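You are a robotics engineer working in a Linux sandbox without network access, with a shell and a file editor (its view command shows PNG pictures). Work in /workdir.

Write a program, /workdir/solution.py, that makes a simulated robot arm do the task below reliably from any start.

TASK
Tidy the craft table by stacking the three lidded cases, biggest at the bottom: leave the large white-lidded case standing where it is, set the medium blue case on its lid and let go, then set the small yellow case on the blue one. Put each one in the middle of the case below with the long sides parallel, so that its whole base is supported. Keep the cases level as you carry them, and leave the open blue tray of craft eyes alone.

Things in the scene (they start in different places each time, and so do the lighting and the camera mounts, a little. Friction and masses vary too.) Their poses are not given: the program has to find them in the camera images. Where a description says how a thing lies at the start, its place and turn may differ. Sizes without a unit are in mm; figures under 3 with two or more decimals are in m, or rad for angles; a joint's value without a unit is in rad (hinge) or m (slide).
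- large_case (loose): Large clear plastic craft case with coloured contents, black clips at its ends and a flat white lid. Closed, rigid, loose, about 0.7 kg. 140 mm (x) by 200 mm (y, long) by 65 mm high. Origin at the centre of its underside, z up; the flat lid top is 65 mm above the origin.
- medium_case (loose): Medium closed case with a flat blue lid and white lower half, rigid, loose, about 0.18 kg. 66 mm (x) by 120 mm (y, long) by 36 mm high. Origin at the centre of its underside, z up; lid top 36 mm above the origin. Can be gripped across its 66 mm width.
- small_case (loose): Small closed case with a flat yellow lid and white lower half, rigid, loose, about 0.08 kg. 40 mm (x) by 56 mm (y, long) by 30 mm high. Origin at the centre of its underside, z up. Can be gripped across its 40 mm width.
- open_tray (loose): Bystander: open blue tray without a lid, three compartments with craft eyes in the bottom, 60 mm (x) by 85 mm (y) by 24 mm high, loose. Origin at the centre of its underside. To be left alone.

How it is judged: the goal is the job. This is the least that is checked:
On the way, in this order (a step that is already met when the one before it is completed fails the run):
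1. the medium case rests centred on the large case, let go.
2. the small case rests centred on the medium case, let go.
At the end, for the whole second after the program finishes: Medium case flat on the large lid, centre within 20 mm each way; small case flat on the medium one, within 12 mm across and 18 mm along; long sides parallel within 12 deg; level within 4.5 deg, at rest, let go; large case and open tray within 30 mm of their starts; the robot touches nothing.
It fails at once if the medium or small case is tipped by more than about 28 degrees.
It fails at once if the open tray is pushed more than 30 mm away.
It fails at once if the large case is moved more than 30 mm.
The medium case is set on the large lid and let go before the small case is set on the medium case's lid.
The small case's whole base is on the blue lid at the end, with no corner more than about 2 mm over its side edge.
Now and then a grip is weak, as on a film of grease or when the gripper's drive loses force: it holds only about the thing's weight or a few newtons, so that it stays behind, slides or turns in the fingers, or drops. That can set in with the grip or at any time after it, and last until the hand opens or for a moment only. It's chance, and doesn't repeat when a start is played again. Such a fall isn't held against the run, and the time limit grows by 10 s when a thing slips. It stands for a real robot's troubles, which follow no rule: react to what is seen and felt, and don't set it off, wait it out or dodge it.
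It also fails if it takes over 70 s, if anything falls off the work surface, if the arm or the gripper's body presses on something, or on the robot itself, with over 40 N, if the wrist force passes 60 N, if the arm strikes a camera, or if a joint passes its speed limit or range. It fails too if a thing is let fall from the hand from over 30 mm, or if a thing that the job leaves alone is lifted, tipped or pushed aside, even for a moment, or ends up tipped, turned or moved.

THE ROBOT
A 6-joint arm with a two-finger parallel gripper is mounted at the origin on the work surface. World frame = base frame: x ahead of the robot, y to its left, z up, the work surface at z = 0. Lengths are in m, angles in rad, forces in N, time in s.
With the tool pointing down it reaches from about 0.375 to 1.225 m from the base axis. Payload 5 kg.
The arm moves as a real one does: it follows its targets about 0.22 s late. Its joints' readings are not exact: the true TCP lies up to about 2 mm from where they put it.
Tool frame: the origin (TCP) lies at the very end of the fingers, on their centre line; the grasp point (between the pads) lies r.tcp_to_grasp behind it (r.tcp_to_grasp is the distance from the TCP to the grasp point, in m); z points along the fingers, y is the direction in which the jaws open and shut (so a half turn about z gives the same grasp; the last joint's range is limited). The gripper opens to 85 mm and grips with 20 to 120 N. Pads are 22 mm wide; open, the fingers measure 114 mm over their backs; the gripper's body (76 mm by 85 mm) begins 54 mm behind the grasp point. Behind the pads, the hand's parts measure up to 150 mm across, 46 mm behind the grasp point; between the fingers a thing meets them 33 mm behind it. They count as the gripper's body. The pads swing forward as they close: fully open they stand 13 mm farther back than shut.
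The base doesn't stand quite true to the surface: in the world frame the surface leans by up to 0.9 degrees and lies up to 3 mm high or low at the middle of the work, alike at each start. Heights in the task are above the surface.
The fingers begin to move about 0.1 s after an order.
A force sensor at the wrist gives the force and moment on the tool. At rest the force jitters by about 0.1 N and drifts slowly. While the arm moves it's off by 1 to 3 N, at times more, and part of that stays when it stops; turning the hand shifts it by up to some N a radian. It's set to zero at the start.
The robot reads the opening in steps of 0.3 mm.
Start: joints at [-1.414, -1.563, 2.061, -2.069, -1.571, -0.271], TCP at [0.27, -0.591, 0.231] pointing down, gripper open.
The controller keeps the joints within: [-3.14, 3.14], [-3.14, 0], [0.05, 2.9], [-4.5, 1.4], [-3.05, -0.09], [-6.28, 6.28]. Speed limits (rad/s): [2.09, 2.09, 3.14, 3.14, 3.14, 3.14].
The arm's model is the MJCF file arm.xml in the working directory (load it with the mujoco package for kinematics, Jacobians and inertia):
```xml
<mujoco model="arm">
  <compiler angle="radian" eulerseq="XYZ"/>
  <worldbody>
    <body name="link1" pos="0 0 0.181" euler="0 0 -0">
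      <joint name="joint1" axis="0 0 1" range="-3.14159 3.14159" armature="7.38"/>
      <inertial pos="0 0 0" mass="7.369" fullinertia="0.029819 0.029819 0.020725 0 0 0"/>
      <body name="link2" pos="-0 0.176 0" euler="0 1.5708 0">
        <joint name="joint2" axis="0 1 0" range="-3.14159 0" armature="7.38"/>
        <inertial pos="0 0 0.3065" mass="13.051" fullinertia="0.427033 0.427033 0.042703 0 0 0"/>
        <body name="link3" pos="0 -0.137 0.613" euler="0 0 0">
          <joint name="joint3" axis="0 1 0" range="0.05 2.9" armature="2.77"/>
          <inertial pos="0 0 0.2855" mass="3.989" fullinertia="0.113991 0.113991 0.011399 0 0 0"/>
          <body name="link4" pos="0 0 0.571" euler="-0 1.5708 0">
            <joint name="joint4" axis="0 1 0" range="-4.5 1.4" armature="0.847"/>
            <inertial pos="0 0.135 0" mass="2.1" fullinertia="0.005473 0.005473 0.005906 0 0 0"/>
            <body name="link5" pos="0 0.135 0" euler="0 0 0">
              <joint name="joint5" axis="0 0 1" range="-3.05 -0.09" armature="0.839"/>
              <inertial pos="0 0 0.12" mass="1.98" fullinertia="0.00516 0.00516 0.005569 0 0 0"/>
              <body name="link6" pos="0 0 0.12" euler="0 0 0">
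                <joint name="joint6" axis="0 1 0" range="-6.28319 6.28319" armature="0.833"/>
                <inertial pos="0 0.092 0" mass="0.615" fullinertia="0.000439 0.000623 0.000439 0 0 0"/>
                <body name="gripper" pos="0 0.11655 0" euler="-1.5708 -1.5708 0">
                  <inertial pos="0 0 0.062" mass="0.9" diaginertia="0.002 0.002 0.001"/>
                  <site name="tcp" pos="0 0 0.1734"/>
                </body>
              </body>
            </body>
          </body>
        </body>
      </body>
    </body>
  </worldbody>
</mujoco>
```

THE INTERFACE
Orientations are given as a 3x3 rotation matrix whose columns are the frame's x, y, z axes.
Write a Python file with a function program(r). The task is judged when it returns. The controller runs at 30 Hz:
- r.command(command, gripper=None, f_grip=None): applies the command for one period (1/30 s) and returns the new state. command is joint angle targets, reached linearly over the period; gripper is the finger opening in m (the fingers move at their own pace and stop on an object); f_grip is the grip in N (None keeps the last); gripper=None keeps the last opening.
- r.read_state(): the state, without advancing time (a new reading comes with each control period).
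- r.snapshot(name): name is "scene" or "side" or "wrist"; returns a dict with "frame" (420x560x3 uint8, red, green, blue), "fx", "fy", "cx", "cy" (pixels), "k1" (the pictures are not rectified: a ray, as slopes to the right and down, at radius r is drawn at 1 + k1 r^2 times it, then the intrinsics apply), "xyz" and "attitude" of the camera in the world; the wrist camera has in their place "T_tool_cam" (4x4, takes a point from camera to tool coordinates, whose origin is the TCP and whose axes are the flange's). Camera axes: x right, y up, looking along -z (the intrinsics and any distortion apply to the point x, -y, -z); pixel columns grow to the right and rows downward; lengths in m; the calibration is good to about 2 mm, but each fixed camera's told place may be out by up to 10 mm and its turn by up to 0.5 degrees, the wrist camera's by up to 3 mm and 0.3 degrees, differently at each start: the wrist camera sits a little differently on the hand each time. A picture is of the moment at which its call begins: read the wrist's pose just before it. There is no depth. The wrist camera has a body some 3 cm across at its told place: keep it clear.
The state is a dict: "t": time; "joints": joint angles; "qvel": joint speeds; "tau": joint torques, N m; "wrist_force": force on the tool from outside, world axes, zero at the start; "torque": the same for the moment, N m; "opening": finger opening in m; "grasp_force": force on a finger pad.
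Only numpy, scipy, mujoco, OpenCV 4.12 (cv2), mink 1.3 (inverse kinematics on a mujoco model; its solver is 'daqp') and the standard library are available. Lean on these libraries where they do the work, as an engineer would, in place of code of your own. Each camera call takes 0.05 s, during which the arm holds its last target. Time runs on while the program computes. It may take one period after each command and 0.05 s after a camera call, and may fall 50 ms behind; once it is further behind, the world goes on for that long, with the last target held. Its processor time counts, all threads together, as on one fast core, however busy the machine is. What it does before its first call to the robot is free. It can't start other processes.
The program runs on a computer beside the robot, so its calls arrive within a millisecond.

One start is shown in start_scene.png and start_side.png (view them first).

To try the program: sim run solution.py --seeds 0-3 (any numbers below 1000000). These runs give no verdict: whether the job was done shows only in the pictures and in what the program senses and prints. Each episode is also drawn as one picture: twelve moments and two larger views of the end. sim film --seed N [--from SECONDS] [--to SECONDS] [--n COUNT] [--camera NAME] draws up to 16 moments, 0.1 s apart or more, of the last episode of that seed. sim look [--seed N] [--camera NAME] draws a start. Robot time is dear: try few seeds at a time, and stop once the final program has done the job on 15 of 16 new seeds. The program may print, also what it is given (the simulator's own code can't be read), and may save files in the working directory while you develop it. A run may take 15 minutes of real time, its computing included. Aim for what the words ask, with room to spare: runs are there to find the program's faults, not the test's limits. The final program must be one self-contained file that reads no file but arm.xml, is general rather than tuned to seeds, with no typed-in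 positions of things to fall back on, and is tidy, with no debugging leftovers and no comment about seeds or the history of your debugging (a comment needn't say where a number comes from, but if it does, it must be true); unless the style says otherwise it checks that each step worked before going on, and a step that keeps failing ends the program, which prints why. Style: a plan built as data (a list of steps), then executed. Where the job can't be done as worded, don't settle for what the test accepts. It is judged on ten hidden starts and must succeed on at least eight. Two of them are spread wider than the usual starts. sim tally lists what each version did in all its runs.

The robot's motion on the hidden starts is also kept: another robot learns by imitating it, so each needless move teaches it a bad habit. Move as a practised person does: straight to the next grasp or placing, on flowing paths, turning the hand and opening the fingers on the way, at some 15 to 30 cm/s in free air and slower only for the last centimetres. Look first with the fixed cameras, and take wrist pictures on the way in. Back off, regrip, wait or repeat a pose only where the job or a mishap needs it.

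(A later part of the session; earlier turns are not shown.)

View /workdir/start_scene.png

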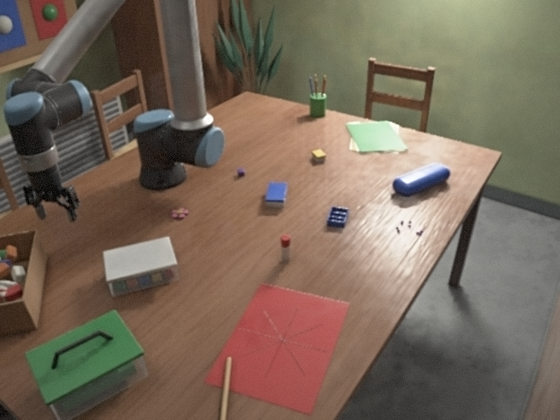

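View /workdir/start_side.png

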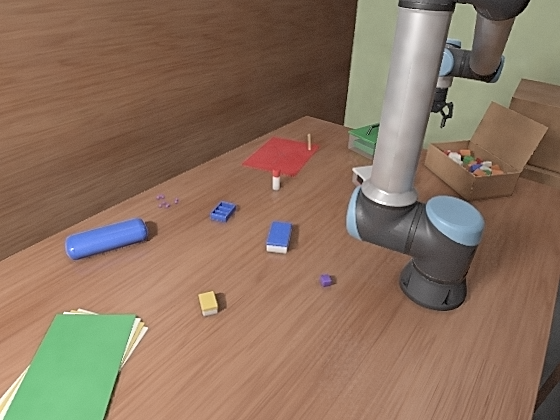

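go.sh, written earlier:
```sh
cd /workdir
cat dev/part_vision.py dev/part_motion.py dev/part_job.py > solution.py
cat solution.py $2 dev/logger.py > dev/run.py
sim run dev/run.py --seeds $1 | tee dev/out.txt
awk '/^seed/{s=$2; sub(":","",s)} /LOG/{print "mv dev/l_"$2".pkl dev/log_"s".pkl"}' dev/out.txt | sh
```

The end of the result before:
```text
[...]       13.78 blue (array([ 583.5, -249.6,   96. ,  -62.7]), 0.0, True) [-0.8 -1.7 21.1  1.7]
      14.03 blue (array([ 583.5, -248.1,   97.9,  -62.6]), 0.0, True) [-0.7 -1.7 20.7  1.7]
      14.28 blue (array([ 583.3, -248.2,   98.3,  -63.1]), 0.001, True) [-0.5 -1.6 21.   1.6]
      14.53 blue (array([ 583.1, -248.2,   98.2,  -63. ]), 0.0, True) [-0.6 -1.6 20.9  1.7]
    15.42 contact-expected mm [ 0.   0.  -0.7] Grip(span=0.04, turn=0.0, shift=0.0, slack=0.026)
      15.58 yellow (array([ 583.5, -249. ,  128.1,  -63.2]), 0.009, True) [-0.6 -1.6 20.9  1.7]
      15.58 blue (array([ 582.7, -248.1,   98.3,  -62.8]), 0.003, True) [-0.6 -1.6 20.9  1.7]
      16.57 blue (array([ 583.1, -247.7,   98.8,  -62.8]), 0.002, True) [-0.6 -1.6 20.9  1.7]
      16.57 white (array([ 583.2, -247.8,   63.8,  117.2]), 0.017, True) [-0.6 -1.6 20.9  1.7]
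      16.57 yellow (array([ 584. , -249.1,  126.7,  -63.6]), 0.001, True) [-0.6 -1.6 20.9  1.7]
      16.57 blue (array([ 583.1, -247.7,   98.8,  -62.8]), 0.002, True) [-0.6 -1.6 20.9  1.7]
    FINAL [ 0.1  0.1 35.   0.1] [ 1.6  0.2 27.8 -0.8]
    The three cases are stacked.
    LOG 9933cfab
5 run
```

```bash
cd /workdir; cat > dev/pick.py <<'E'
import sys; sys.path[:0]=['.','dev']
from show import *
F=[]
for a in sys.argv[1:]:
    seed,t=a.split(':');L=pickle.load(open(f'dev/log_{seed}.pkl','rb'))
    n,s,x=min([q for q in L['shots'] if q[0]=='wrist'],key=lambda q:abs(q[1]['t']-float(t)))
    F.append(cv2.putText(x['frame'][...,::-1].copy(),a,(5,410),0,.7,(0,255,0),2))
cv2.imwrite('dev/w.png',grid(F,3))
E
python3 dev/pick.py 4:8.46 5:6.91 4:6.74 2:13.75 3:11.78 2:10.58
```

View /workdir/dev/w.png

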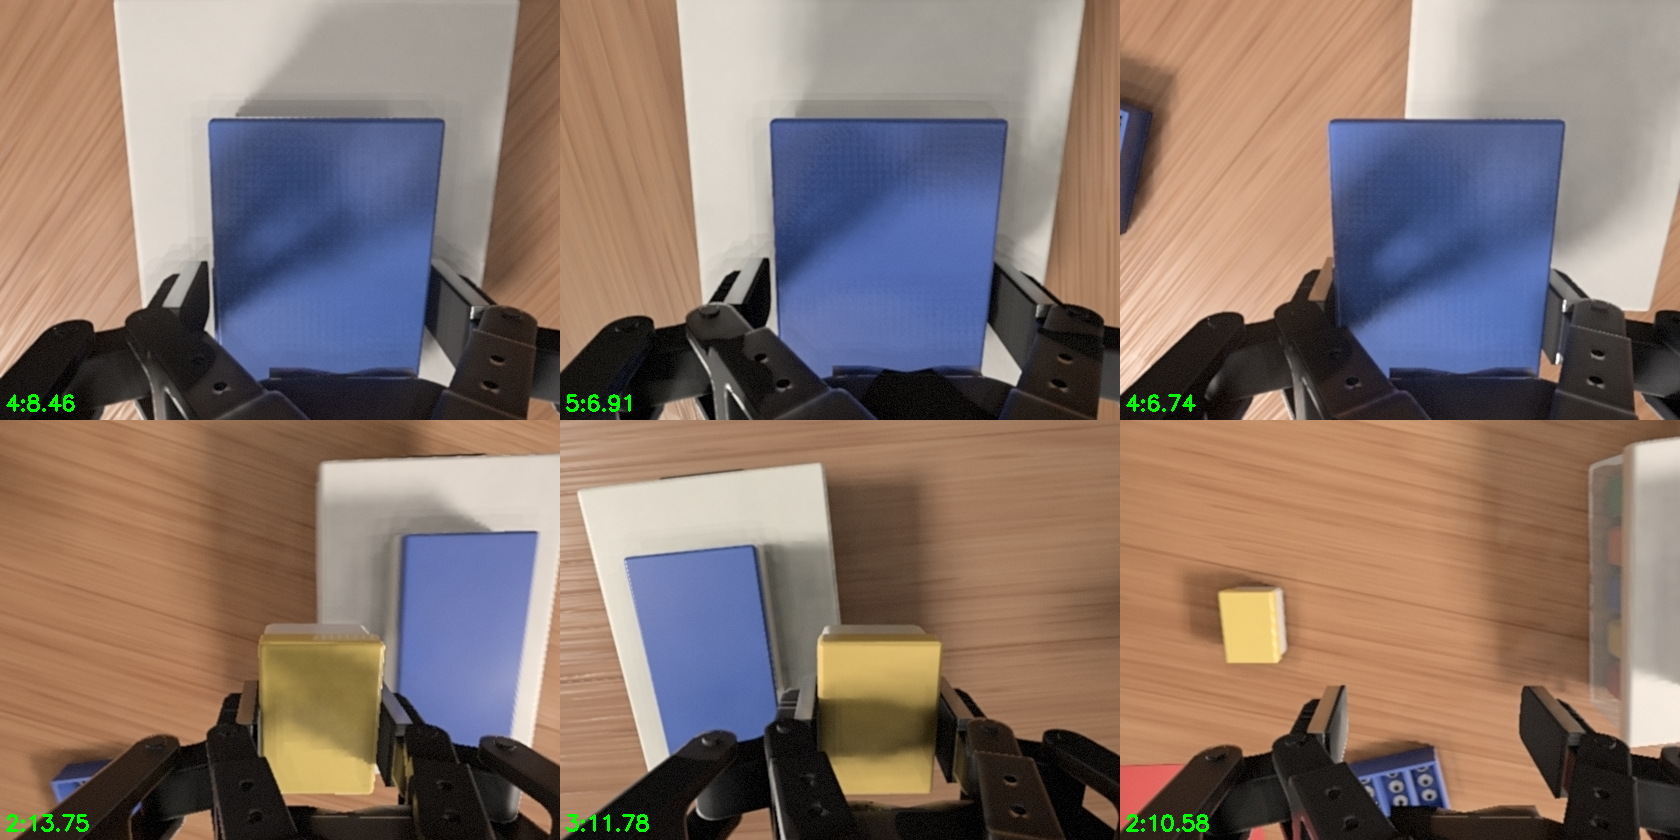

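```bash
cd /workdir; PYTHONPATH=dev python3 - <<'E'
from ed import Ed
v=Ed('vision')
v.rep('''    if case.colour != "white":
        quality *= match[outer] < 0.9
''','''    quality *= match[outer] < match[inner] - 0.3  # a shadow on the lid is no edge
''')
v.rep('''            return np.r_[(weight * miss)[good], trial]

        result = least_squares(residuals, change, loss="soft_l1", f_scale=0.7, ftol=1e-3, max_nfev=12)
''','''            miss = (weight * miss)[good]
            return np.r_[miss / (1 + miss ** 2) ** 0.3, trial]  # stray edges count for little

        result = least_squares(residuals, np.zeros(6), method="lm", ftol=1e-4, max_nfev=100)
''')
v.rep("usable=None, may_tilt=False, min_sides=0.9):","usable=None, may_tilt=False, min_sides=0.9, doubt=0.04):")
v.rep("    for reach in (0.3 * case.width, 0.12 * case.width, 0.002):","    doubt = min(doubt, 0.3 * case.width)\n    for reach in (doubt, 0.4 * doubt, 0.002):")
v.rep("to the edges in a picture.","to the edges within doubt of a guess.")
m=Ed('motion')
m.rep("        return self.clock >= max([self.times[-1]] + [end for _, end, _ in self.corrections])",
'''        ends = [end for _, end, change in self.corrections if np.linalg.norm(change * METRIC) > 0.003]
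        return self.clock >= max([self.times[-1], *ends])''')
j=Ed('job')
j.rep("        move = Move(path, looks=(0.13, 0.06, 0.018, 0.003), end_speed=CREEP_SPEED)\n",
'''        looks = (0.06, 0.018, 0.003) if onto in self.sighted else (0.13, 0.06, 0.018, 0.003)
        move, crept = Move(path, looks, end_speed=CREEP_SPEED), 0.0
''')
j.span("            if not move.done:\n","        self.let_go",'''            if move.done:
                crept += CREEP_SPEED * PERIOD
                if arm.target[2] < self.lids[onto][2] - 0.02:
                    raise Stuck(f"no lid was felt under the {case.name}, so it stays in the hand")
            arm.step(move.advance(PERIOD) - crept * UP)
''')
j.rep("            self.in_hand = relative(held.pose, hand)\n","            self.in_hand[:3] = relative(held.pose, hand)[:3]\n")
j.rep("        self.in_hand = relative(self.lids[case], arm.pose())","        self.in_hand = np.r_[relative(self.lids[case], arm.pose())[:3], -grip.turn]")
j.span("        below = fit_lid","        move.retarget(self.place_pose",'''        slow = len(move.looks) < 2
        if slow or onto not in self.sighted:
            seen = self.measure_below(view, onto, case, compose(hand, self.in_hand))
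            if slow and not seen and onto not in self.sighted:
                creep += 0.01
''')
j.rep("    def let_go(",'''    def measure_below(self, view, onto, case, case_pose):
        """Measure a lid that a case partly hides; a partial view never overrules a complete one."""
        known = onto in self.sighted
        fit = fit_lid(view, onto, self.lids[onto], view.without(case, case_pose), doubt=0.015 if known else 0.035)
        if fit and (fit.complete or not known):
            self.note(onto, fit)
        return fit is not None

    def let_go(''')
j.rep("        self.note(onto, fit_lid(view, onto, self.lids[onto], view.without(case, fit.pose)))","        self.measure_below(view, onto, case, fit.pose)")
E
cat dev/part_vision.py dev/part_motion.py dev/part_job.py > solution.py
cat > dev/t4.py <<'E'
import sys,time; sys.path[:0]=['.','dev']
from solution import *
from show import *
np.set_printoptions(precision=1,suppress=True,linewidth=200)
K=np.array([1e3,1e3,1e3,57.3]);rng=np.random.default_rng(0)
T={0:(516,-331.4,62,27),1:(547.2,338.8,69.4,21.8),2:(462.7,36.5,65.5,19.1),3:(516.9,299.3,69.8,1.4),4:(524,-31.8,61.3,129.2),5:(436.8,-353.6,59,80.5),6:(583.2,-247.8,63.3,117.2),11:(434,97.9,65,152.3)}
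tm=[]
for seed,g in T.items():
  L=pickle.load(open(f'dev/log_{seed}.pkl','rb'));g=np.array(g)/K
  for n,s,x in L['shots'][2:]:
    if s['t']>9.2 or n!='wrist' or (s['opening']>.08 and s['t']>5): continue
    M=fk(s['joints']);v=View(x,M,s['opening']);hand=np.r_[M[:3,3],np.arctan2(M[1,0],M[0,0])]
    held=s['opening']<.08;E=[];P=[]
    for k in range(20):
        d=rng.uniform(-1,1,4)*(.018,.018,.006,.08);t=time.process_time()
        f=fit_lid(v,LARGE,g+d,v.without(MEDIUM,hand+.032*UP),doubt=.035) if held else fit_lid(v,LARGE,g+d,min_sides=1.3)
        tm.append(time.process_time()-t)
        if f and f.complete:E.append(abs(relative(f.pose,g))*K)
        elif f and held:P.append((abs(relative(f.pose,g))-abs(relative(g+d,g)))*K)
    if E or P: print(seed,s['t'],held,len(E),E and np.max(E,0),'partial worse by',len(P),P and np.max(P,0))
print(np.mean(tm),np.max(tm))
E
OMP_NUM_THREADS=1 python3 dev/t4.py
```

```text
0 8.7333 True 8 [3.2 2.3 6.1 0.1] partial worse by 0 []
0 8.95 True 0 [] partial worse by 20 [ 0.  -0.1  0.9 -0.1]
1 6.1583 True 0 [] partial worse by 18 [ 0.1 -0.4  1.1  0.2]
1 6.375 True 0 [] partial worse by 20 [-1.1 -0.9  0.1 -0.4]
1 6.625 True 20 [0.2 0.1 0.1 0. ] partial worse by 0 []
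1 7.575 True 0 [] partial worse by 19 [ 0.  -0.1 -0.2 -0.1]
2 3.1667 False 20 [1.2 3.3 0.6 0.1] partial worse by 0 []
2 7.2 True 1 [2.5 1.2 2.1 0.2] partial worse by 0 []
2 7.45 True 0 [] partial worse by 20 [ 2.7  0.1  0.9 -0.1]
2 7.7 True 0 [] partial worse by 16 [ 0.  -1.4  1.2 -0.5]
2 7.9833 True 20 [0.5 0.2 0.9 0.2] partial worse by 0 []
2 9.1 True 0 [] partial worse by 20 [ 0.1 -0.4  0.5  0.2]
3 5.8833 True 20 [0.2 1.5 1.1 0.1] partial worse by 0 []
3 6.1333 True 20 [0.  0.4 0.6 0. ] partial worse by 0 []
3 6.4167 True 20 [0.1 0.5 0.3 0. ] partial worse by 0 []
3 7.4333 True 0 [] partial worse by 20 [ 0.1 -0.5 -0.   0.1]
4 2.925 False 20 [0.1 1.5 0.2 0.3] partial worse by 0 []
4 6.9917 True 0 [] partial worse by 20 [ 2.1 -0.2 -0.3 -0.1]
4 7.275 True 20 [0.1 0.  0.1 0.1] partial worse by 0 []
4 8.4583 True 0 [] partial worse by 20 [41.5 -1.4 -0.1 -0.4]
5 1.675 False 20 [1.5 1.5 0.5 0.3] partial worse by 0 []
5 2.2917 False 3 [0.9 1.7 2.  0.1] partial worse by 0 []
5 5.0417 True 0 [] partial worse by 2 [ 0.   0.  -4.4 -1.9]
5 5.2917 True 0 [] partial worse by 20 [ 1.3 -1.  -0.2 -0.6]
5 5.5417 True 0 [] partial worse by 20 [ 0.1  0.2 -0.   0.2]
5 5.825 True 20 [0.1 0.  0.1 0.2] partial worse by 0 []
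5 6.9083 True 0 [] partial worse by 20 [46.5 -0.4  0.2  0. ]
6 2.4833 False 20 [0.7 0.  0.5 0.2] partial worse by 0 []
6 2.7333 False 20 [1.3 0.7 1.4 0.3] partial worse by 0 []
6 5.95 True 0 [] partial worse by 20 [-0.1 -0.1  0.2  0. ]
6 6.2333 True 20 [0.  0.6 0.4 0.2] partial worse by 0 []
6 7.1167 True 20 [1.3 0.7 0.4 0.2] partial worse by 0 []
11 4.8917 True 17 [1.4 5.2 6.4 0.7] partial worse by 0 []
11 5.1083 True 20 [0.6 1.3 1.  0.3] partial worse by 0 []
11 5.325 True 20 [0.2 0.4 1.1 0. ] partial worse by 0 []
11 6.3083 True 0 [] partial worse by 20 [ 0.1 -2.   0.2  0. ]
11 7.625 True 0 [] partial worse by 1 [ -0.3 -15.3   1.7  -2.4]
0.006516410629166668 0.02256184600000033
```

```bash
cd /workdir; PYTHONPATH=dev python3 - <<'E'
from ed import Ed
v=Ed('vision')
v.rep("        good &= weight > 0\n","        good &= weight > 0\n        good &= np.repeat(good.reshape(4, per_side).sum(1) >= 4, per_side)  # a sliver is no side\n")
v.span("        palm = [(0.027","    def _blank",'''        for margin in (0.0, 0.004):  # lids below also allow for the camera's mounting error
            self.usable_in_hand = self.usable.copy()
            palm = [(0.027 + margin, y, -0.098) for y in (-0.04, 0.04)]
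            links = [(0.018 + margin, gap + y, tip - 0.046) for y in (0.002 - margin / 2, 0.03)]
            links += [(0.02 + margin, 0.005 - margin / 2, -0.098), (0.02 + margin, 0.07, -0.09)]
            blank(palm)
            blank(links)
        blank([(0.011, gap + y, tip - z) for y in (0.0, 0.012) for z in (0.0, 0.046)])

''')
v.span("        for margin in (0.0, 0.004)","    def _blank",'''        def blank_palm_and_links(margin):
            blank([(0.027 + margin, y, -0.098) for y in (-0.04, 0.04)])
            blank([(0.018 + margin, gap + y, tip - 0.046) for y in (0.002 - margin / 2, 0.03)]
                  + [(0.02 + margin, 0.005 - margin / 2, -0.098), (0.02 + margin, 0.07, -0.09)])

        gap, tip = opening / 2, -finger_setback(opening)
        blank_palm_and_links(margin=0.0)
        self.usable_in_hand = self.usable.copy()
        blank_palm_and_links(margin=0.004)  # allows for the camera's mounting error
        blank([(0.011, gap + y, tip - z) for y in (0.0, 0.012) for z in (0.0, 0.046)])

''')
v.rep("        gap, tip = opening / 2, -finger_setback(opening)\n        def blank_palm","        def blank_palm")
E
cat dev/part_vision.py dev/part_motion.py dev/part_job.py > solution.py
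OMP_NUM_THREADS=1 python3 dev/t4.py | grep -E '^(4|5) '; sh dev/go.sh 4-5 | grep -v drawn
```

```text
4 2.925 False 20 [0.1 1.5 0.2 0.3] partial worse by 0 []
4 6.9917 True 0 [] partial worse by 20 [ 0.1 -0.2 -0.3 -0.1]
4 7.275 True 20 [0.1 0.1 0.1 0.1] partial worse by 0 []
4 8.4583 True 0 [] partial worse by 20 [ 0.2 -1.4 -0.2 -0.4]
5 1.675 False 20 [1.5 1.5 0.5 0.3] partial worse by 0 []
5 2.2917 False 3 [0.9 1.7 2.  0.1] partial worse by 0 []
5 5.0417 True 0 [] partial worse by 2 [ 0.   0.  -4.4 -1.9]
5 5.2917 True 0 [] partial worse by 20 [ 0.1 -1.  -0.3 -0.6]
5 5.5417 True 0 [] partial worse by 20 [ 0.1  0.3 -0.1  0.2]
5 5.825 True 20 [0.1 0.1 0.1 0.1] partial worse by 0 []
5 6.9083 True 0 [] partial worse by 20 [ 0.1 -0.6 -0.   0. ]
seed 4: ran (16.32 s, 0.16 s of it while the program computed)
  peaks (forces smoothed over 0.04 s; joint_speed as a share of its limit): {'wrist_N': 19.07, 'joint_speed': 0.34}
  printed:
      2.92 white (array([525.2, -31. ,  61.4, 128.9]), 0.001, True) None
      3.67 blue (array([538.9, 311.6,  31.4, 143.4]), 0.0, True) None
      3.92 blue (array([538.5, 308.3,  37.2, 143.6]), 0.001, True) None
      4.11 blue (array([538.9, 307.8,  37.8, 143.8]), 0.002, True) None
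      7.26 white (array([523.6, -31.3,  61.3, 129.1]), 0.003, True) [ 0.1 -0.8 30.5 -0. ]
    8.07 contact-expected mm [-0.1  0.  -0.9] Grip(span=0.066, turn=0.0, shift=0.0, slack=0.026)
      8.28 blue (array([524.2, -31.5,  96.9, -50.8]), 0.002, True) [ 0.1 -0.8 30.5 -0. ]
      9.49 yellow (array([ 573.7, -251.7,   25.9,  164.8]), 0.0, True) [ 0.1 -0.8 30.5 -0. ]
      9.74 yellow (array([ 572.3, -252.7,   23.5,  165.1]), 0.0, True) [ 0.1 -0.8 30.5 -0. ]
      9.93 yellow (array([ 571.7, -252.7,   23.3,  164.8]), 0.0, True) [ 0.1 -0.8 30.5 -0. ]
      12.66 blue (array([523.9, -30.1,  96.9, -51.3]), 0.0, True) [-2.  -0.5 20.6 -0. ]
      12.91 blue (array([524.2, -30.9,  96.4, -50.9]), 0.0, True) [-2.1 -0.5 20.7 -0. ]
    13.82 contact-expected mm [-0.   0.  -0.5] Grip(span=0.04, turn=0.0, shift=0.0, slack=0.026)
      13.99 yellow (array([525.1, -31.9, 126.5, -50.5]), 0.003, True) [-2.1 -0.5 20.7 -0. ]
      13.99 blue (array([524.2, -31.2,  96.3, -50.7]), 0.0, True) [-2.1 -0.5 20.7 -0. ]
      14.97 blue (array([524.5, -30.7,  97.1, -50.8]), 0.002, True) [-2.1 -0.5 20.7 -0. ]
      14.97 white (array([524.8, -31.9,  62. , 129.1]), 0.005, True) [-2.1 -0.5 20.7 -0. ]
      14.97 yellow (array([525.9, -32.3, 127. , -50.9]), 0.001, True) [-2.1 -0.5 20.7 -0. ]
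      14.97 blue (array([524.5, -30.8,  97.2, -50.8]), 0.001, True) [-2.1 -0.5 20.7 -0. ]
    FINAL [ 1.  -0.5 35.2  0.1] [ 2.   0.1 29.8 -0.1]
    The three cases are stacked.
    LOG b3ed15ce
seed 5: ran (17.62 s, 0.15 s of it while the program computed)
  peaks (forces smoothed over 0.04 s; joint_speed as a share of its limit): {'wrist_N': 16.42, 'joint_speed': 0.36}
  printed:
      1.68 white (array([ 438. , -355.3,   59.5,   80.2]), 0.001, True) None
      2.30 blue (array([475. , -64.2,  30.8, 119.8]), 0.0, True) None
      2.55 blue (array([474.4, -66. ,  32.5, 120.5]), 0.0, True) None
      2.73 blue (array([474.7, -66.5,  33.5, 120.4]), 0.002, True) None
      5.82 white (array([ 436.8, -353.6,   59. ,   80.5]), 0.003, True) [ 0.3 -1.4 31.8 -0. ]
    6.57 contact-expected mm [-0.   0.1 -0.3] Grip(span=0.066, turn=0.0, shift=0.0, slack=0.026)
      6.77 blue (array([ 437. , -353.8,   94.5,  -99.6]), 0.002, True) [ 0.3 -1.4 31.8 -0. ]
      9.38 yellow (array([541.7, 218.9,  27. ,   2.6]), 0.0, True) [ 0.3 -1.4 31.8 -0. ]
      9.63 yellow (array([541.9, 217.3,  26.8,   1.7]), 0.0, True) [ 0.3 -1.4 31.8 -0. ]
      9.82 yellow (array([541.1, 215.9,  29.4,   1.9]), 0.001, True) [ 0.3 -1.4 31.8 -0. ]
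      13.85 blue (array([ 437.4, -353.9,   94. ,  -99.5]), 0.0, True) [-1.7 -1.5 20.8 -0. ]
      14.13 blue (array([ 437.3, -353.9,   93.6,  -99.5]), 0.0, True) [-1.3 -1.3 21.5 -0. ]
    15.12 contact-expected mm [-0.   0.  -0.1] Grip(span=0.04, turn=0.0, shift=0.0, slack=0.026)
      15.28 yellow (array([ 437.3, -356. ,  124.7,  -99.6]), 0.004, True) [-1.3 -1.3 21.5 -0. ]
      15.28 blue (array([ 437.2, -353.7,   93.9,  -99.4]), 0.0, True) [-1.3 -1.3 21.5 -0. ]
      16.27 blue (array([ 437.6, -353.7,   94.5,  -99.6]), 0.002, True) [-1.3 -1.3 21.5 -0. ]
      16.27 white (array([ 437.1, -354.9,   60. ,   80.2]), 0.006, True) [-1.3 -1.3 21.5 -0. ]
      16.27 yellow (array([ 437.6, -356.1,  124.4,  -99.6]), 0.001, True) [-1.3 -1.3 21.5 -0. ]
      16.27 blue (array([ 437.6, -353.7,   94.5,  -99.6]), 0.002, True) [-1.3 -1.3 21.5 -0. ]
    FINAL [ 1.3 -0.2 34.5  0.2] [ 2.4  0.4 29.9  0. ]
    The three cases are stacked.
    LOG f906a354
2 run
```

```bash
cd /workdir; cat > dev/q.sh <<'E'
sh /workdir/dev/go.sh "$@" | grep -vE 'drawn|array|LOG|printed| None ' | sed 's/(forces.*limit)//'
E
sh dev/q.sh 7-10; cp dev/out.txt dev/out1.txt; sh dev/q.sh 12-15
```

```text
seed 7: ran (16.95 s, 0.15 s of it while the program computed)
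  peaks : {'wrist_N': 13.8, 'joint_speed': 0.44}
    8.90 contact-expected mm [-0.1  0.1  0.3] Grip(span=0.066, turn=0.0, shift=0.0, slack=0.026)
    14.45 contact-expected mm [-0.   0.   0.5] Grip(span=0.04, turn=0.0, shift=0.0, slack=0.026)
    FINAL [ 1.1 -0.3 35.  -0.1] [ 1.8 -0.  29.8 -0. ]
    The three cases are stacked.
seed 8: ran (14.17 s, 0.14 s of it while the program computed)
  peaks : {'wrist_N': 16.46, 'joint_speed': 0.32}
    5.99 contact-expected mm [-0.1 -0.   0.7] Grip(span=0.066, turn=0.0, shift=0.0, slack=0.026)
    11.68 contact-expected mm [ 0.  -0.  -0.2] Grip(span=0.04, turn=0.0, shift=0.0, slack=0.026)
    FINAL [ 0.8  0.1 35.2  0.5] [ 1.6  0.1 27.8 -0.2]
    The three cases are stacked.
seed 9: ran (22.01 s, 0.16 s of it while the program computed)
  peaks : {'wrist_N': 16.86, 'joint_speed': 0.33}
    9.72 contact-expected mm [-0.1 -0.   0.4] Grip(span=0.066, turn=0.0, shift=0.0, slack=0.026)
    19.48 contact-expected mm [-0.   0.1 -4.6] Grip(span=0.04, turn=0.0, shift=0.0, slack=0.026)
    FINAL [ 0.2  0.1 35.   0.3] [ 3.6  1.4 25.3  0.4]
    The three cases are stacked.
seed 10: ran (16.71 s, 0.14 s of it while the program computed)
  peaks : {'wrist_N': 17.2, 'joint_speed': 0.34}
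    8.56 contact-expected mm [-0.1  0.1  0.4] Grip(span=0.066, turn=0.0, shift=0.0, slack=0.026)
    14.21 contact-expected mm [ 0.   0.  -0.5] Grip(span=0.04, turn=0.0, shift=0.0, slack=0.026)
    FINAL [ 0.6 -0.1 34.3 -0. ] [ 1.1  0.4 28.9 -0.4]
    The three cases are stacked.
4 run
seed 12: ran (22.11 s, 0.14 s of it while the program computed)
  peaks : {'wrist_N': 17.91, 'joint_speed': 0.33}
    place failed, recovering: the medium case slipped out of the fingers
    12.22 contact-expected mm [-0.   0.1 -0.6] Grip(span=0.066, turn=0.0, shift=0.0, slack=0.026)
    19.61 contact-expected mm [-0.   0.  -1.5] Grip(span=0.04, turn=0.0, shift=0.0, slack=0.026)
    FINAL [-0.6 -0.  34.1 -0. ] [ 1.7  0.8 29.2  0. ]
    The three cases are stacked.
seed 13: ran (17.32 s, 0.16 s of it while the program computed)
  peaks : {'wrist_N': 16.81, 'joint_speed': 0.35}
    8.91 contact-expected mm [-0.   0.  -0.3] Grip(span=0.066, turn=0.0, shift=0.0, slack=0.026)
    14.82 contact-expected mm [-0.   0.  -1.5] Grip(span=0.04, turn=0.0, shift=0.0, slack=0.026)
    FINAL [-0.4 -0.  34.1 -0.1] [ 1.3  0.2 28.8 -0.1]
    The three cases are stacked.
seed 14: ran (15.58 s, 0.15 s of it while the program computed)
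  peaks : {'wrist_N': 20.52, 'joint_speed': 0.34}
    6.97 contact-expected mm [-0.1 -0.   0.6] Grip(span=0.066, turn=0.0, shift=0.0, slack=0.026)
    13.08 contact-expected mm [-0.1 -0.   0.8] Grip(span=0.04, turn=0.0, shift=0.0, slack=0.026)
    FINAL [-0.2  0.2 35.5 -0.1] [ 2.  -0.2 28.1  0.2]
    The three cases are stacked.
seed 15: ran (14.98 s, 0.15 s of it while the program computed)
  peaks : {'wrist_N': 13.87, 'joint_speed': 0.26}
    6.53 contact-expected mm [-0.   0.   0.7] Grip(span=0.066, turn=0.0, shift=0.0, slack=0.026)
    12.48 contact-expected mm [ 0.1 -0.   1.4] Grip(span=0.04, turn=0.0, shift=0.0, slack=0.026)
    FINAL [-0.  -0.3 35.7  0.3] [ 0.2 -1.  29.   0.2]
    The three cases are stacked.
4 run
```

```bash
cd /workdir; sed -n '/seed 12: ran/,/LOG/p' dev/out.txt | head -18; sed -n '/seed 9: ran/,/LOG/p' dev/out1.txt | tail -16; python3 dev/show.py 12 4.9 9.6 3;echo; python3 dev/show.py 9 14 19.9 4; python3 dev/show.py 9; sim film --seed 12 --from 4.8 --to 10 --n 12
```

View /workdir/dev/w.png

```text
seed 12: ran (22.11 s, 0.14 s of it while the program computed)
  peaks (forces smoothed over 0.04 s; joint_speed as a share of its limit): {'wrist_N': 17.91, 'joint_speed': 0.33}
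  printed:
      3.69 blue (array([382.3, 333.6,  37.8,  42.8]), 0.001, True) None
      3.94 blue (array([382.3, 330.6,  40.7,  42.4]), 0.002, True) None
      4.12 blue (array([381.9, 329.1,  42.3,  42.3]), 0.002, True) None
    place failed, recovering: the medium case slipped out of the fingers
      6.17 blue (array([383.8, 327.7,  42. ,  42.1]), 0.001, True) [ 0.2 -0.1 32.5 -0. ]
      6.26 blue (array([383.8, 327.6,  42.3,  42.1]), 0.002, True) [ 0.2 -0.1 32.5 -0. ]
      6.64 blue (array([383.5, 327.3,  42.4,  42.1]), 0.001, True) [ 0.2 -0.1 32.5 -0. ]
      10.71 white (array([ 488.5, -376.2,   65.1,  168. ]), 0.001, True) [ 0.7 -0.6 31.6 -0. ]
      10.96 white (array([ 488.8, -377.3,   65.2,  167.6]), 0.001, True) [ 0.5 -0.6 31.6 -0. ]
      11.24 white (array([ 488. , -378.3,   62.1,  168. ]), 0.0, True) [ 0.5 -0.5 31.4 -0. ]
    12.22 contact-expected mm [-0.   0.1 -0.6] Grip(span=0.066, turn=0.0, shift=0.0, slack=0.026)
      12.39 blue (array([ 488.3, -378.7,   97.6, -192.2]), 0.002, True) [ 0.5 -0.5 31.4 -0. ]
      14.44 yellow (array([558.9,  82.1,  32.1, 134.2]), 0.0, True) [ 0.5 -0.5 31.4 -0. ]
      14.69 yellow (array([559.1,  81.9,  31.1, 134.2]), 0.0, True) [ 0.5 -0.5 31.4 -0. ]
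      14.88 yellow (array([559.4,  81.4,  29.8, 134.4]), 0.0, True) [ 0.5 -0.5 31.4 -0. ]
      9.93 blue (array([ 500.4, -423.8,   96. , -105.1]), 0.001, True) [-0.7 -1.8 32.4 -0. ]
      11.71 yellow None [-0.7 -1.8 32.4 -0. ]
      11.96 yellow (array([586.7, -51.7,  23.1, 124.2]), 0.001, True) [-0.7 -1.8 32.4 -0. ]
      12.14 yellow (array([586.2, -53. ,  22.9, 124.5]), 0.001, True) [-0.7 -1.8 32.4 -0. ]
      15.41 blue (array([ 500.3, -425.1,   94.8, -105.2]), 0.0, True) [-1.9 -3.3 22.3 -0. ]
      15.69 blue (array([ 500.4, -424.3,   94.9, -105. ]), 0.0, True) [-1.9 -3.3 22.3 -0. ]
    19.48 contact-expected mm [-0.   0.1 -4.6] Grip(span=0.04, turn=0.0, shift=0.0, slack=0.026)
      19.64 yellow (array([ 501.1, -428.7,  125.2, -105.1]), 0.001, True) [-1.9 -3.3 22.3 -0. ]
      19.64 blue (array([ 500.4, -423.8,   94.8, -105.1]), 0.0, True) [-1.9 -3.3 22.3 -0. ]
      20.66 blue (array([ 500.6, -423.9,   95.6, -105.1]), 0.001, True) [-1.9 -3.3 22.3 -0. ]
      20.66 white (array([ 500.7, -424.2,   60.5,   74.6]), 0.005, True) [-1.9 -3.3 22.3 -0. ]
      20.66 yellow (array([ 501. , -427.7,  120.9, -104.7]), 0.001, True) [-1.9 -3.3 22.3 -0. ]
      20.66 blue (array([ 500.6, -423.9,   95.6, -105.2]), 0.001, True) [-1.9 -3.3 22.3 -0. ]
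    FINAL [ 0.2  0.1 35.   0.3] [ 3.6  1.4 25.3  0.4]
    The three cases are stacked.
    LOG 021687e3
4.97 [381.9 329.1   9.2] [381.9 329.1  10.9] v14 g0 o85.0 f0.0 [0.3 1.9 0.3] [-0.8  0.2  0.2]
5.08 [381.9 329.1   9.2] [381.9 329.1   9.9] v6 g0 o72.8 f0.0 [0.4 1.7 0.0] [-0.7  0.1  0.3]
5.17 [381.9 329.1   9.8] [382.3 329.3   9.8] v2 g0 o65.7 f29.3 [-3.7 -0.8 16.9] [-5.9 15.0  1.4]
5.28 [381.9 329.1  15.4] [382.3 329.3  10.0] v6 g0 o65.7 f33.1 [1.7 2.7 0.7] [ 1.1 -1.9  0.2]
5.38 [381.9 329.1  28.2] [381.7 329.0  12.0] v42 g0 o65.7 f26.6 [ 0.1  2.2 -3.2] [-0.5  0.3  0.4]
5.47 [381.9 329.1  48.1] [381.7 329.0  18.9] v97 g0 o65.7 f10.7 [-1.1  1.6 -1.3] [-0.2  0.6  0.3]
5.58 [382.6 324.5  71.1] [382.0 328.9  31.7] v158 g0 o65.7 f6.0 [-0.4  2.9 -1.7] [1.0 1.5 0.4]
5.67 [384.6 310.9  88.8] [382.7 327.2  49.5] v195 g85 o55.9 f0.0 [-0.1  2.1 -2.1] [0.5 0.3 0.3]
5.78 [386.5 298.5  97.4] [384.1 320.5  68.0] v195 g85 o49.4 f0.0 [0.5 3.3 1.3] [-0.1  0.2  0.4]
5.88 [387.0 295.1  99.2] [385.7 310.8  82.7] v153 g85 o63.9 f0.0 [1.0 1.4 1.5] [-1.1 -0.0  0.3]
5.97 [387.0 295.1  99.2] [386.6 303.0  91.6] v86 g85 o77.6 f0.0 [1.0 1.7 0.8] [-1.7  0.3  0.5]
6.08 [387.0 295.1  99.2] [386.9 298.7  95.9] v41 g85 o85.0 f0.0 [0.7 1.7 0.6] [-1.5  0.5  0.5]
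6.38 [386.3 302.5  97.6] [386.9 295.9  98.8] v8 g85 o85.0 f0.0 [0.5 1.2 0.0] [-1.4  0.2  0.3]
6.47 [385.0 315.4  94.4] [386.7 298.6  98.4] v50 g85 o85.0 f0.0 [1.5 1.4 0.1] [-1.7  0.1  0.5]
6.58 [384.0 325.4  83.4] [386.1 305.7  96.5] v95 g85 o85.0 f0.0 [-0.1  1.5  0.2] [-1.1  0.2  0.4]
6.72 [383.8 327.5  52.5] [385.4 318.6  85.4] v136 g85 o85.0 f0.0 [0.8 2.5 1.2] [-0.1  0.1  0.4]
6.83 [383.5 327.3  35.8] [384.9 323.5  71.3] v167 g85 o85.0 f0.0 [-0.3  2.7  0.7] [-0.1  0.1  0.4]
6.92 [383.5 327.3  25.0] [384.5 325.8  54.7] v161 g85 o85.0 f0.0 [0.8 3.5 0.5] [-0.4  0.1  0.7]
7.03 [383.5 327.3  18.1] [384.1 326.7  40.2] v128 g85 o85.0 f0.0 [ 0.7  2.1 -0.4] [-0.7  0.3  0.5]
7.12 [383.5 327.3  13.8] [383.8 327.1  29.1] v93 g85 o85.0 f0.0 [-0.0  2.1 -0.1] [-0.6  0.2  0.2]
7.22 [383.5 327.3  11.0] [383.7 327.2  21.3] v64 g85 o85.0 f0.0 [-0.4  2.0  0.0] [-0.9 -0.1  0.3]
7.33 [383.5 327.3   9.6] [383.6 327.3  16.1] v43 g85 o85.0 f0.0 [-0.0  1.3  0.2] [-0.9 -0.1  0.2]
7.42 [383.5 327.3   9.4] [383.5 327.3  12.7] v26 g85 o85.0 f0.0 [0.7 1.4 0.7] [-0.8  0.1  0.5]
7.53 [383.5 327.3   9.4] [383.5 327.3  10.9] v13 g0 o85.0 f0.0 [0.4 1.6 0.0] [-0.7  0.3  0.4]
7.62 [383.5 327.3   9.4] [383.5 327.3  10.0] v6 g0 o72.8 f0.0 [0.4 1.8 0.5] [-0.7  0.1  0.3]
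7.72 [383.5 327.3  10.0] [383.9 327.4  10.0] v2 g0 o65.7 f29.7 [-3.4 -1.2 15.4] [-5.5 13.6  1.2]
7.83 [383.5 327.3  15.6] [383.9 327.5  10.1] v7 g0 o65.4 f33.5 [ 1.4  2.3 -0.5] [ 0.3 -1.3  0.2]
7.92 [383.5 327.3  28.4] [383.3 327.2  12.1] v43 g0 o65.4 f33.8 [ 0.3  1.7 -2.5] [-0.5  0.3  0.4]
8.03 [383.5 327.3  48.2] [383.2 327.2  19.0] v97 g0 o65.4 f33.8 [ 0.4  1.6 -3.7] [-0.6  0.3  0.3]
8.12 [384.1 322.7  71.2] [383.5 327.1  31.8] v158 g0 o65.4 f33.8 [-0.4  2.2 -3.9] [-0.2  0.4  0.5]
8.22 [386.1 308.1  89.7] [384.2 325.3  49.5] v194 g0 o65.4 f33.8 [ 0.3  4.3 -3.6] [0.8 0.3 0.4]
8.32 [389.2 284.8 103.0] [385.6 318.0  68.5] v215 g0 o65.4 f33.8 [ 0.1  2.5 -2.5] [1.6 0.3 0.3]
8.43 [392.6 259.2 110.8] [387.8 303.3  85.4] v236 g0 o65.4 f33.8 [ 0.1  2.6 -0.7] [1.0 0.3 0.3]
8.53 [396.1 232.8 115.3] [390.7 283.1  98.3] v250 g0 o65.4 f33.8 [-0.2  2.6 -1.6] [0.1 0.3 0.4]
8.62 [399.7 206.2 117.6] [393.9 259.5 107.2] v258 g0 o65.4 f33.8 [-0.8  2.2 -1.6] [-0.2  0.1  0.3]
8.72 [403.3 179.5 118.4] [397.2 234.3 112.6] v263 g0 o65.4 f33.8 [ 0.6  3.1 -2.0] [-0.6  0.3  0.3]
8.82 [406.8 152.8 118.4] [400.8 208.2 115.8] v266 g0 o65.4 f33.8 [ 1.3  2.4 -2.0] [-0.6  0.3  0.5]
8.93 [410.4 126.1 118.4] [404.3 181.9 117.4] v267 g0 o65.4 f33.8 [ 0.3  1.3 -1.9] [-0.9  0.1  0.3]
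9.03 [414.0  99.4 118.4] [407.8 155.4 118.0] v267 g0 o65.4 f33.8 [ 1.6  1.9 -1.9] [-1.0  0.2  0.2]
9.12 [417.5  72.7 118.4] [411.4 128.8 118.2] v268 g0 o65.4 f33.8 [ 1.6  1.0 -3.1] [-0.9  0.4  0.3]
9.22 [421.1  46.0 118.4] [414.9 102.2 118.3] v268 g0 o65.4 f33.8 [ 0.4  1.5 -2.1] [-0.7  0.5  0.3]
9.32 [424.7  19.2 118.4] [418.5  75.6 118.3] v268 g0 o65.4 f33.8 [ 0.5  2.2 -2.1] [-0.9  0.3  0.3]
9.43 [428.2  -7.5 118.4] [422.1  49.0 118.3] v268 g0 o65.4 f33.8 [-0.7  1.9 -2.3] [-0.6  0.3  0.1]
9.53 [431.8 -34.2 118.4] [425.6  22.4 118.3] v268 g0 o65.4 f33.8 [ 1.2  2.0 -2.5] [-0.8  0.4  0.4]

14.09 [ 567.1 -135.6  147.7] [578.4 -92.2 120.9] v249 g0 o39.7 f30.3 [-1.1  1.4  0.1] [ 0.9 -0.3  0.0]
14.22 [ 559.5 -168.4  153.0] [ 572.0 -119.8  137.8] v247 g0 o39.7 f30.3 [-1.0  0.2 -0.2] [ 0.5 -0.1  0.2]
14.36 [ 551.9 -201.5  154.1] [ 564.8 -150.6  147.4] v250 g0 o39.7 f30.3 [ 1.0  0.4 -0.6] [ 0.3  0.1 -0.1]
14.49 [ 544.2 -234.6  154.1] [ 557.3 -182.8  151.8] v251 g0 o39.7 f30.3 [-0.7 -0.5 -1.7] [ 0.1 -0.1 -0.1]
14.62 [ 536.6 -267.7  154.1] [ 549.6 -215.6  153.3] v254 g0 o39.7 f30.3 [-0.1 -0.8 -1.4] [ 0.3 -0.1  0.0]
14.76 [ 528.9 -300.8  153.9] [ 542.0 -248.6  153.8] v254 g0 o39.7 f30.3 [-0.6 -1.1 -1.7] [ 0.3 -0.1  0.0]
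14.89 [ 521.3 -333.9  152.6] [ 534.4 -281.6  153.9] v254 g0 o39.7 f30.3 [-0.6 -1.3 -0.7] [ 0.1  0.0 -0.0]
15.03 [ 513.7 -366.9  149.3] [ 526.7 -314.7  153.0] v255 g0 o39.7 f30.3 [ 0.6  0.0 -0.7] [ 0.1  0.0 -0.1]
15.16 [ 505.5 -402.3  140.7] [ 519.1 -347.7  150.6] v253 g0 o39.7 f30.3 [-0.2 -2.6 -0.4] [ 0.0  0.1 -0.2]
15.34 [ 502.2 -421.9  127.9] [ 509.5 -388.8  142.8] v202 g0 o39.7 f30.3 [-2.3 -2.7 -2.1] [-1.0  0.3 -0.2]
15.53 [ 502.9 -426.9  114.6] [ 504.4 -414.6  129.6] v116 g0 o39.7 f30.3 [-2.0 -2.6 -1.7] [-0.9  0.1 -0.1]
15.66 [ 502.9 -427.8  109.0] [ 503.3 -422.6  120.3] v75 g0 o39.7 f30.3 [-1.5 -1.7 -0.7] [-0.5  0.2 -0.2]
15.84 [ 502.9 -427.7  108.3] [ 502.9 -426.5  111.2] v33 g0 o39.7 f30.3 [-1.4 -2.2 -1.1] [ 0.0  0.0 -0.2]
15.97 [ 503.0 -427.5  114.6] [ 502.8 -427.2  109.4] v6 g0 o39.7 f30.3 [-1.2 -1.8 -1.7] [ 0.1 -0.1 -0.3]
16.11 [ 503.0 -427.2  122.0] [ 502.9 -427.3  112.5] v37 g0 o39.7 f30.3 [-1.6 -1.4 -1.8] [ 0.1 -0.1 -0.2]
16.24 [ 503.0 -427.0  127.0] [ 503.0 -427.2  118.2] v46 g0 o39.7 f30.3 [-1.6 -1.8 -1.2] [ 0.3 -0.1 -0.1]
16.38 [ 503.0 -427.0  126.9] [ 503.0 -427.2  123.5] v30 g0 o39.7 f30.3 [-1.3 -1.6 -1.0] [ 0.2 -0.0 -0.2]
16.51 [ 503.0 -427.0  125.6] [ 503.0 -427.1  125.7] v6 g0 o39.7 f30.3 [-1.6 -2.0 -1.1] [ 0.2 -0.2 -0.1]
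16.64 [ 503.0 -427.0  124.2] [ 503.0 -427.0  125.7] v5 g0 o39.7 f30.3 [-1.7 -2.3 -1.4] [ 0.1 -0.0 -0.2]
16.77 [ 503.0 -427.0  122.9] [ 503.0 -427.0  124.8] v9 g0 o39.7 f30.3 [-1.8 -2.4 -1.1] [ 0.2  0.0 -0.2]
16.91 [ 503.0 -427.0  121.6] [ 503.0 -427.0  123.5] v10 g0 o39.7 f30.3 [-1.6 -2.3 -1.3] [ 0.2 -0.0 -0.3]
17.04 [ 503.0 -427.0  120.2] [ 503.0 -427.0  122.3] v11 g0 o39.7 f30.3 [-1.6 -2.6 -1.4] [ 0.1 -0.0 -0.2]
17.18 [ 503.0 -427.0  118.9] [ 503.0 -427.0  120.9] v10 g0 o39.7 f30.3 [-1.3 -2.1 -1.2] [ 0.2 -0.0 -0.3]
17.31 [ 503.0 -427.0  117.6] [ 503.0 -427.0  119.6] v10 g0 o39.7 f30.3 [-1.5 -2.5 -1.5] [ 0.2 -0.1 -0.2]
17.44 [ 503.0 -427.0  116.2] [ 503.0 -427.0  118.3] v10 g0 o39.7 f30.3 [-1.5 -2.2 -0.6] [ 0.3 -0.1 -0.2]
17.57 [ 503.0 -427.0  114.9] [ 503.0 -427.0  116.9] v10 g0 o39.7 f30.3 [-1.5 -2.3 -0.8] [ 0.2 -0.2 -0.1]
17.71 [ 503.0 -427.0  113.6] [ 503.0 -427.0  115.6] v11 g0 o39.7 f30.3 [-1.5 -2.2 -0.8] [ 0.2 -0.1 -0.2]
17.84 [ 503.0 -427.0  112.2] [ 503.0 -427.0  114.3] v9 g0 o39.7 f30.3 [-1.6 -2.0 -0.8] [ 0.4 -0.3 -0.1]
17.98 [ 503.0 -427.0  110.9] [ 503.0 -427.0  112.9] v9 g0 o39.7 f30.3 [-1.3 -1.7 -0.8] [ 0.3 -0.1 -0.1]
18.11 [ 503.0 -427.0  109.6] [ 503.0 -427.0  111.6] v10 g0 o39.7 f30.3 [-1.7 -2.1 -1.1] [ 0.3 -0.1 -0.3]
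18.24 [ 503.0 -427.0  108.2] [ 503.0 -427.0  110.3] v10 g0 o39.7 f30.3 [-1.5 -2.0 -0.6] [ 0.2 -0.0 -0.2]
18.38 [ 503.0 -427.0  106.9] [ 503.0 -427.0  108.9] v10 g0 o39.7 f30.3 [-1.7 -2.0 -0.9] [ 0.3 -0.1 -0.3]
18.51 [ 503.0 -427.0  105.6] [ 503.0 -427.0  107.6] v10 g0 o39.7 f30.3 [-1.8 -1.8 -1.2] [ 0.1 -0.1 -0.2]
18.64 [ 503.0 -427.0  104.2] [ 503.0 -427.0  106.3] v9 g0 o39.7 f30.3 [-1.7 -1.9 -1.3] [ 0.3  0.0 -0.2]
18.77 [ 503.0 -427.0  102.9] [ 503.0 -427.0  105.0] v10 g0 o39.7 f30.3 [-1.5 -2.0 -1.0] [ 0.2  0.0 -0.1]
18.91 [ 503.0 -427.0  101.6] [ 503.0 -427.0  103.6] v10 g0 o39.7 f30.3 [-1.5 -1.6 -0.9] [ 0.2 -0.0 -0.2]
19.04 [ 503.0 -427.0  100.2] [ 503.0 -427.0  102.3] v10 g0 o39.7 f30.3 [-1.5 -2.3 -0.9] [ 0.1 -0.1 -0.4]
19.18 [ 503.0 -427.0   98.9] [ 503.0 -427.0  100.9] v10 g0 o39.7 f30.3 [-1.9 -2.7 -0.9] [ 0.2 -0.1 -0.2]
19.31 [ 503.0 -427.0   97.6] [ 503.0 -427.0   99.6] v10 g0 o39.7 f30.3 [-0.9 -2.2 -0.8] [ 0.2 -0.2 -0.2]
19.44 [ 503.0 -427.0   96.2] [ 503.0 -427.0   98.3] v11 g0 o39.7 f30.3 [-1.4 -1.9 -1.3] [ 0.2 -0.1 -0.0]
19.57 [ 503.0 -427.0   99.0] [ 503.2 -427.3   97.9] v2 g66 o39.7 f31.0 [-2.2 -1.1  6.3] [ 3.6  3.6 -0.4]
19.76 [ 503.0 -427.0  100.6] [ 503.0 -427.0   98.5] v6 g66 o64.8 f0.0 [-1.3 -2.1  0.2] [ 0.4 -0.1 -0.1]
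19.89 [ 503.0 -427.0  113.0] [ 503.0 -426.9  100.3] v30 g66 o66.0 f0.0 [-1.4 -2.2 -0.9] [ 0.2  0.0 -0.2]
picture: /workdir/pics/part_0_12.png
```

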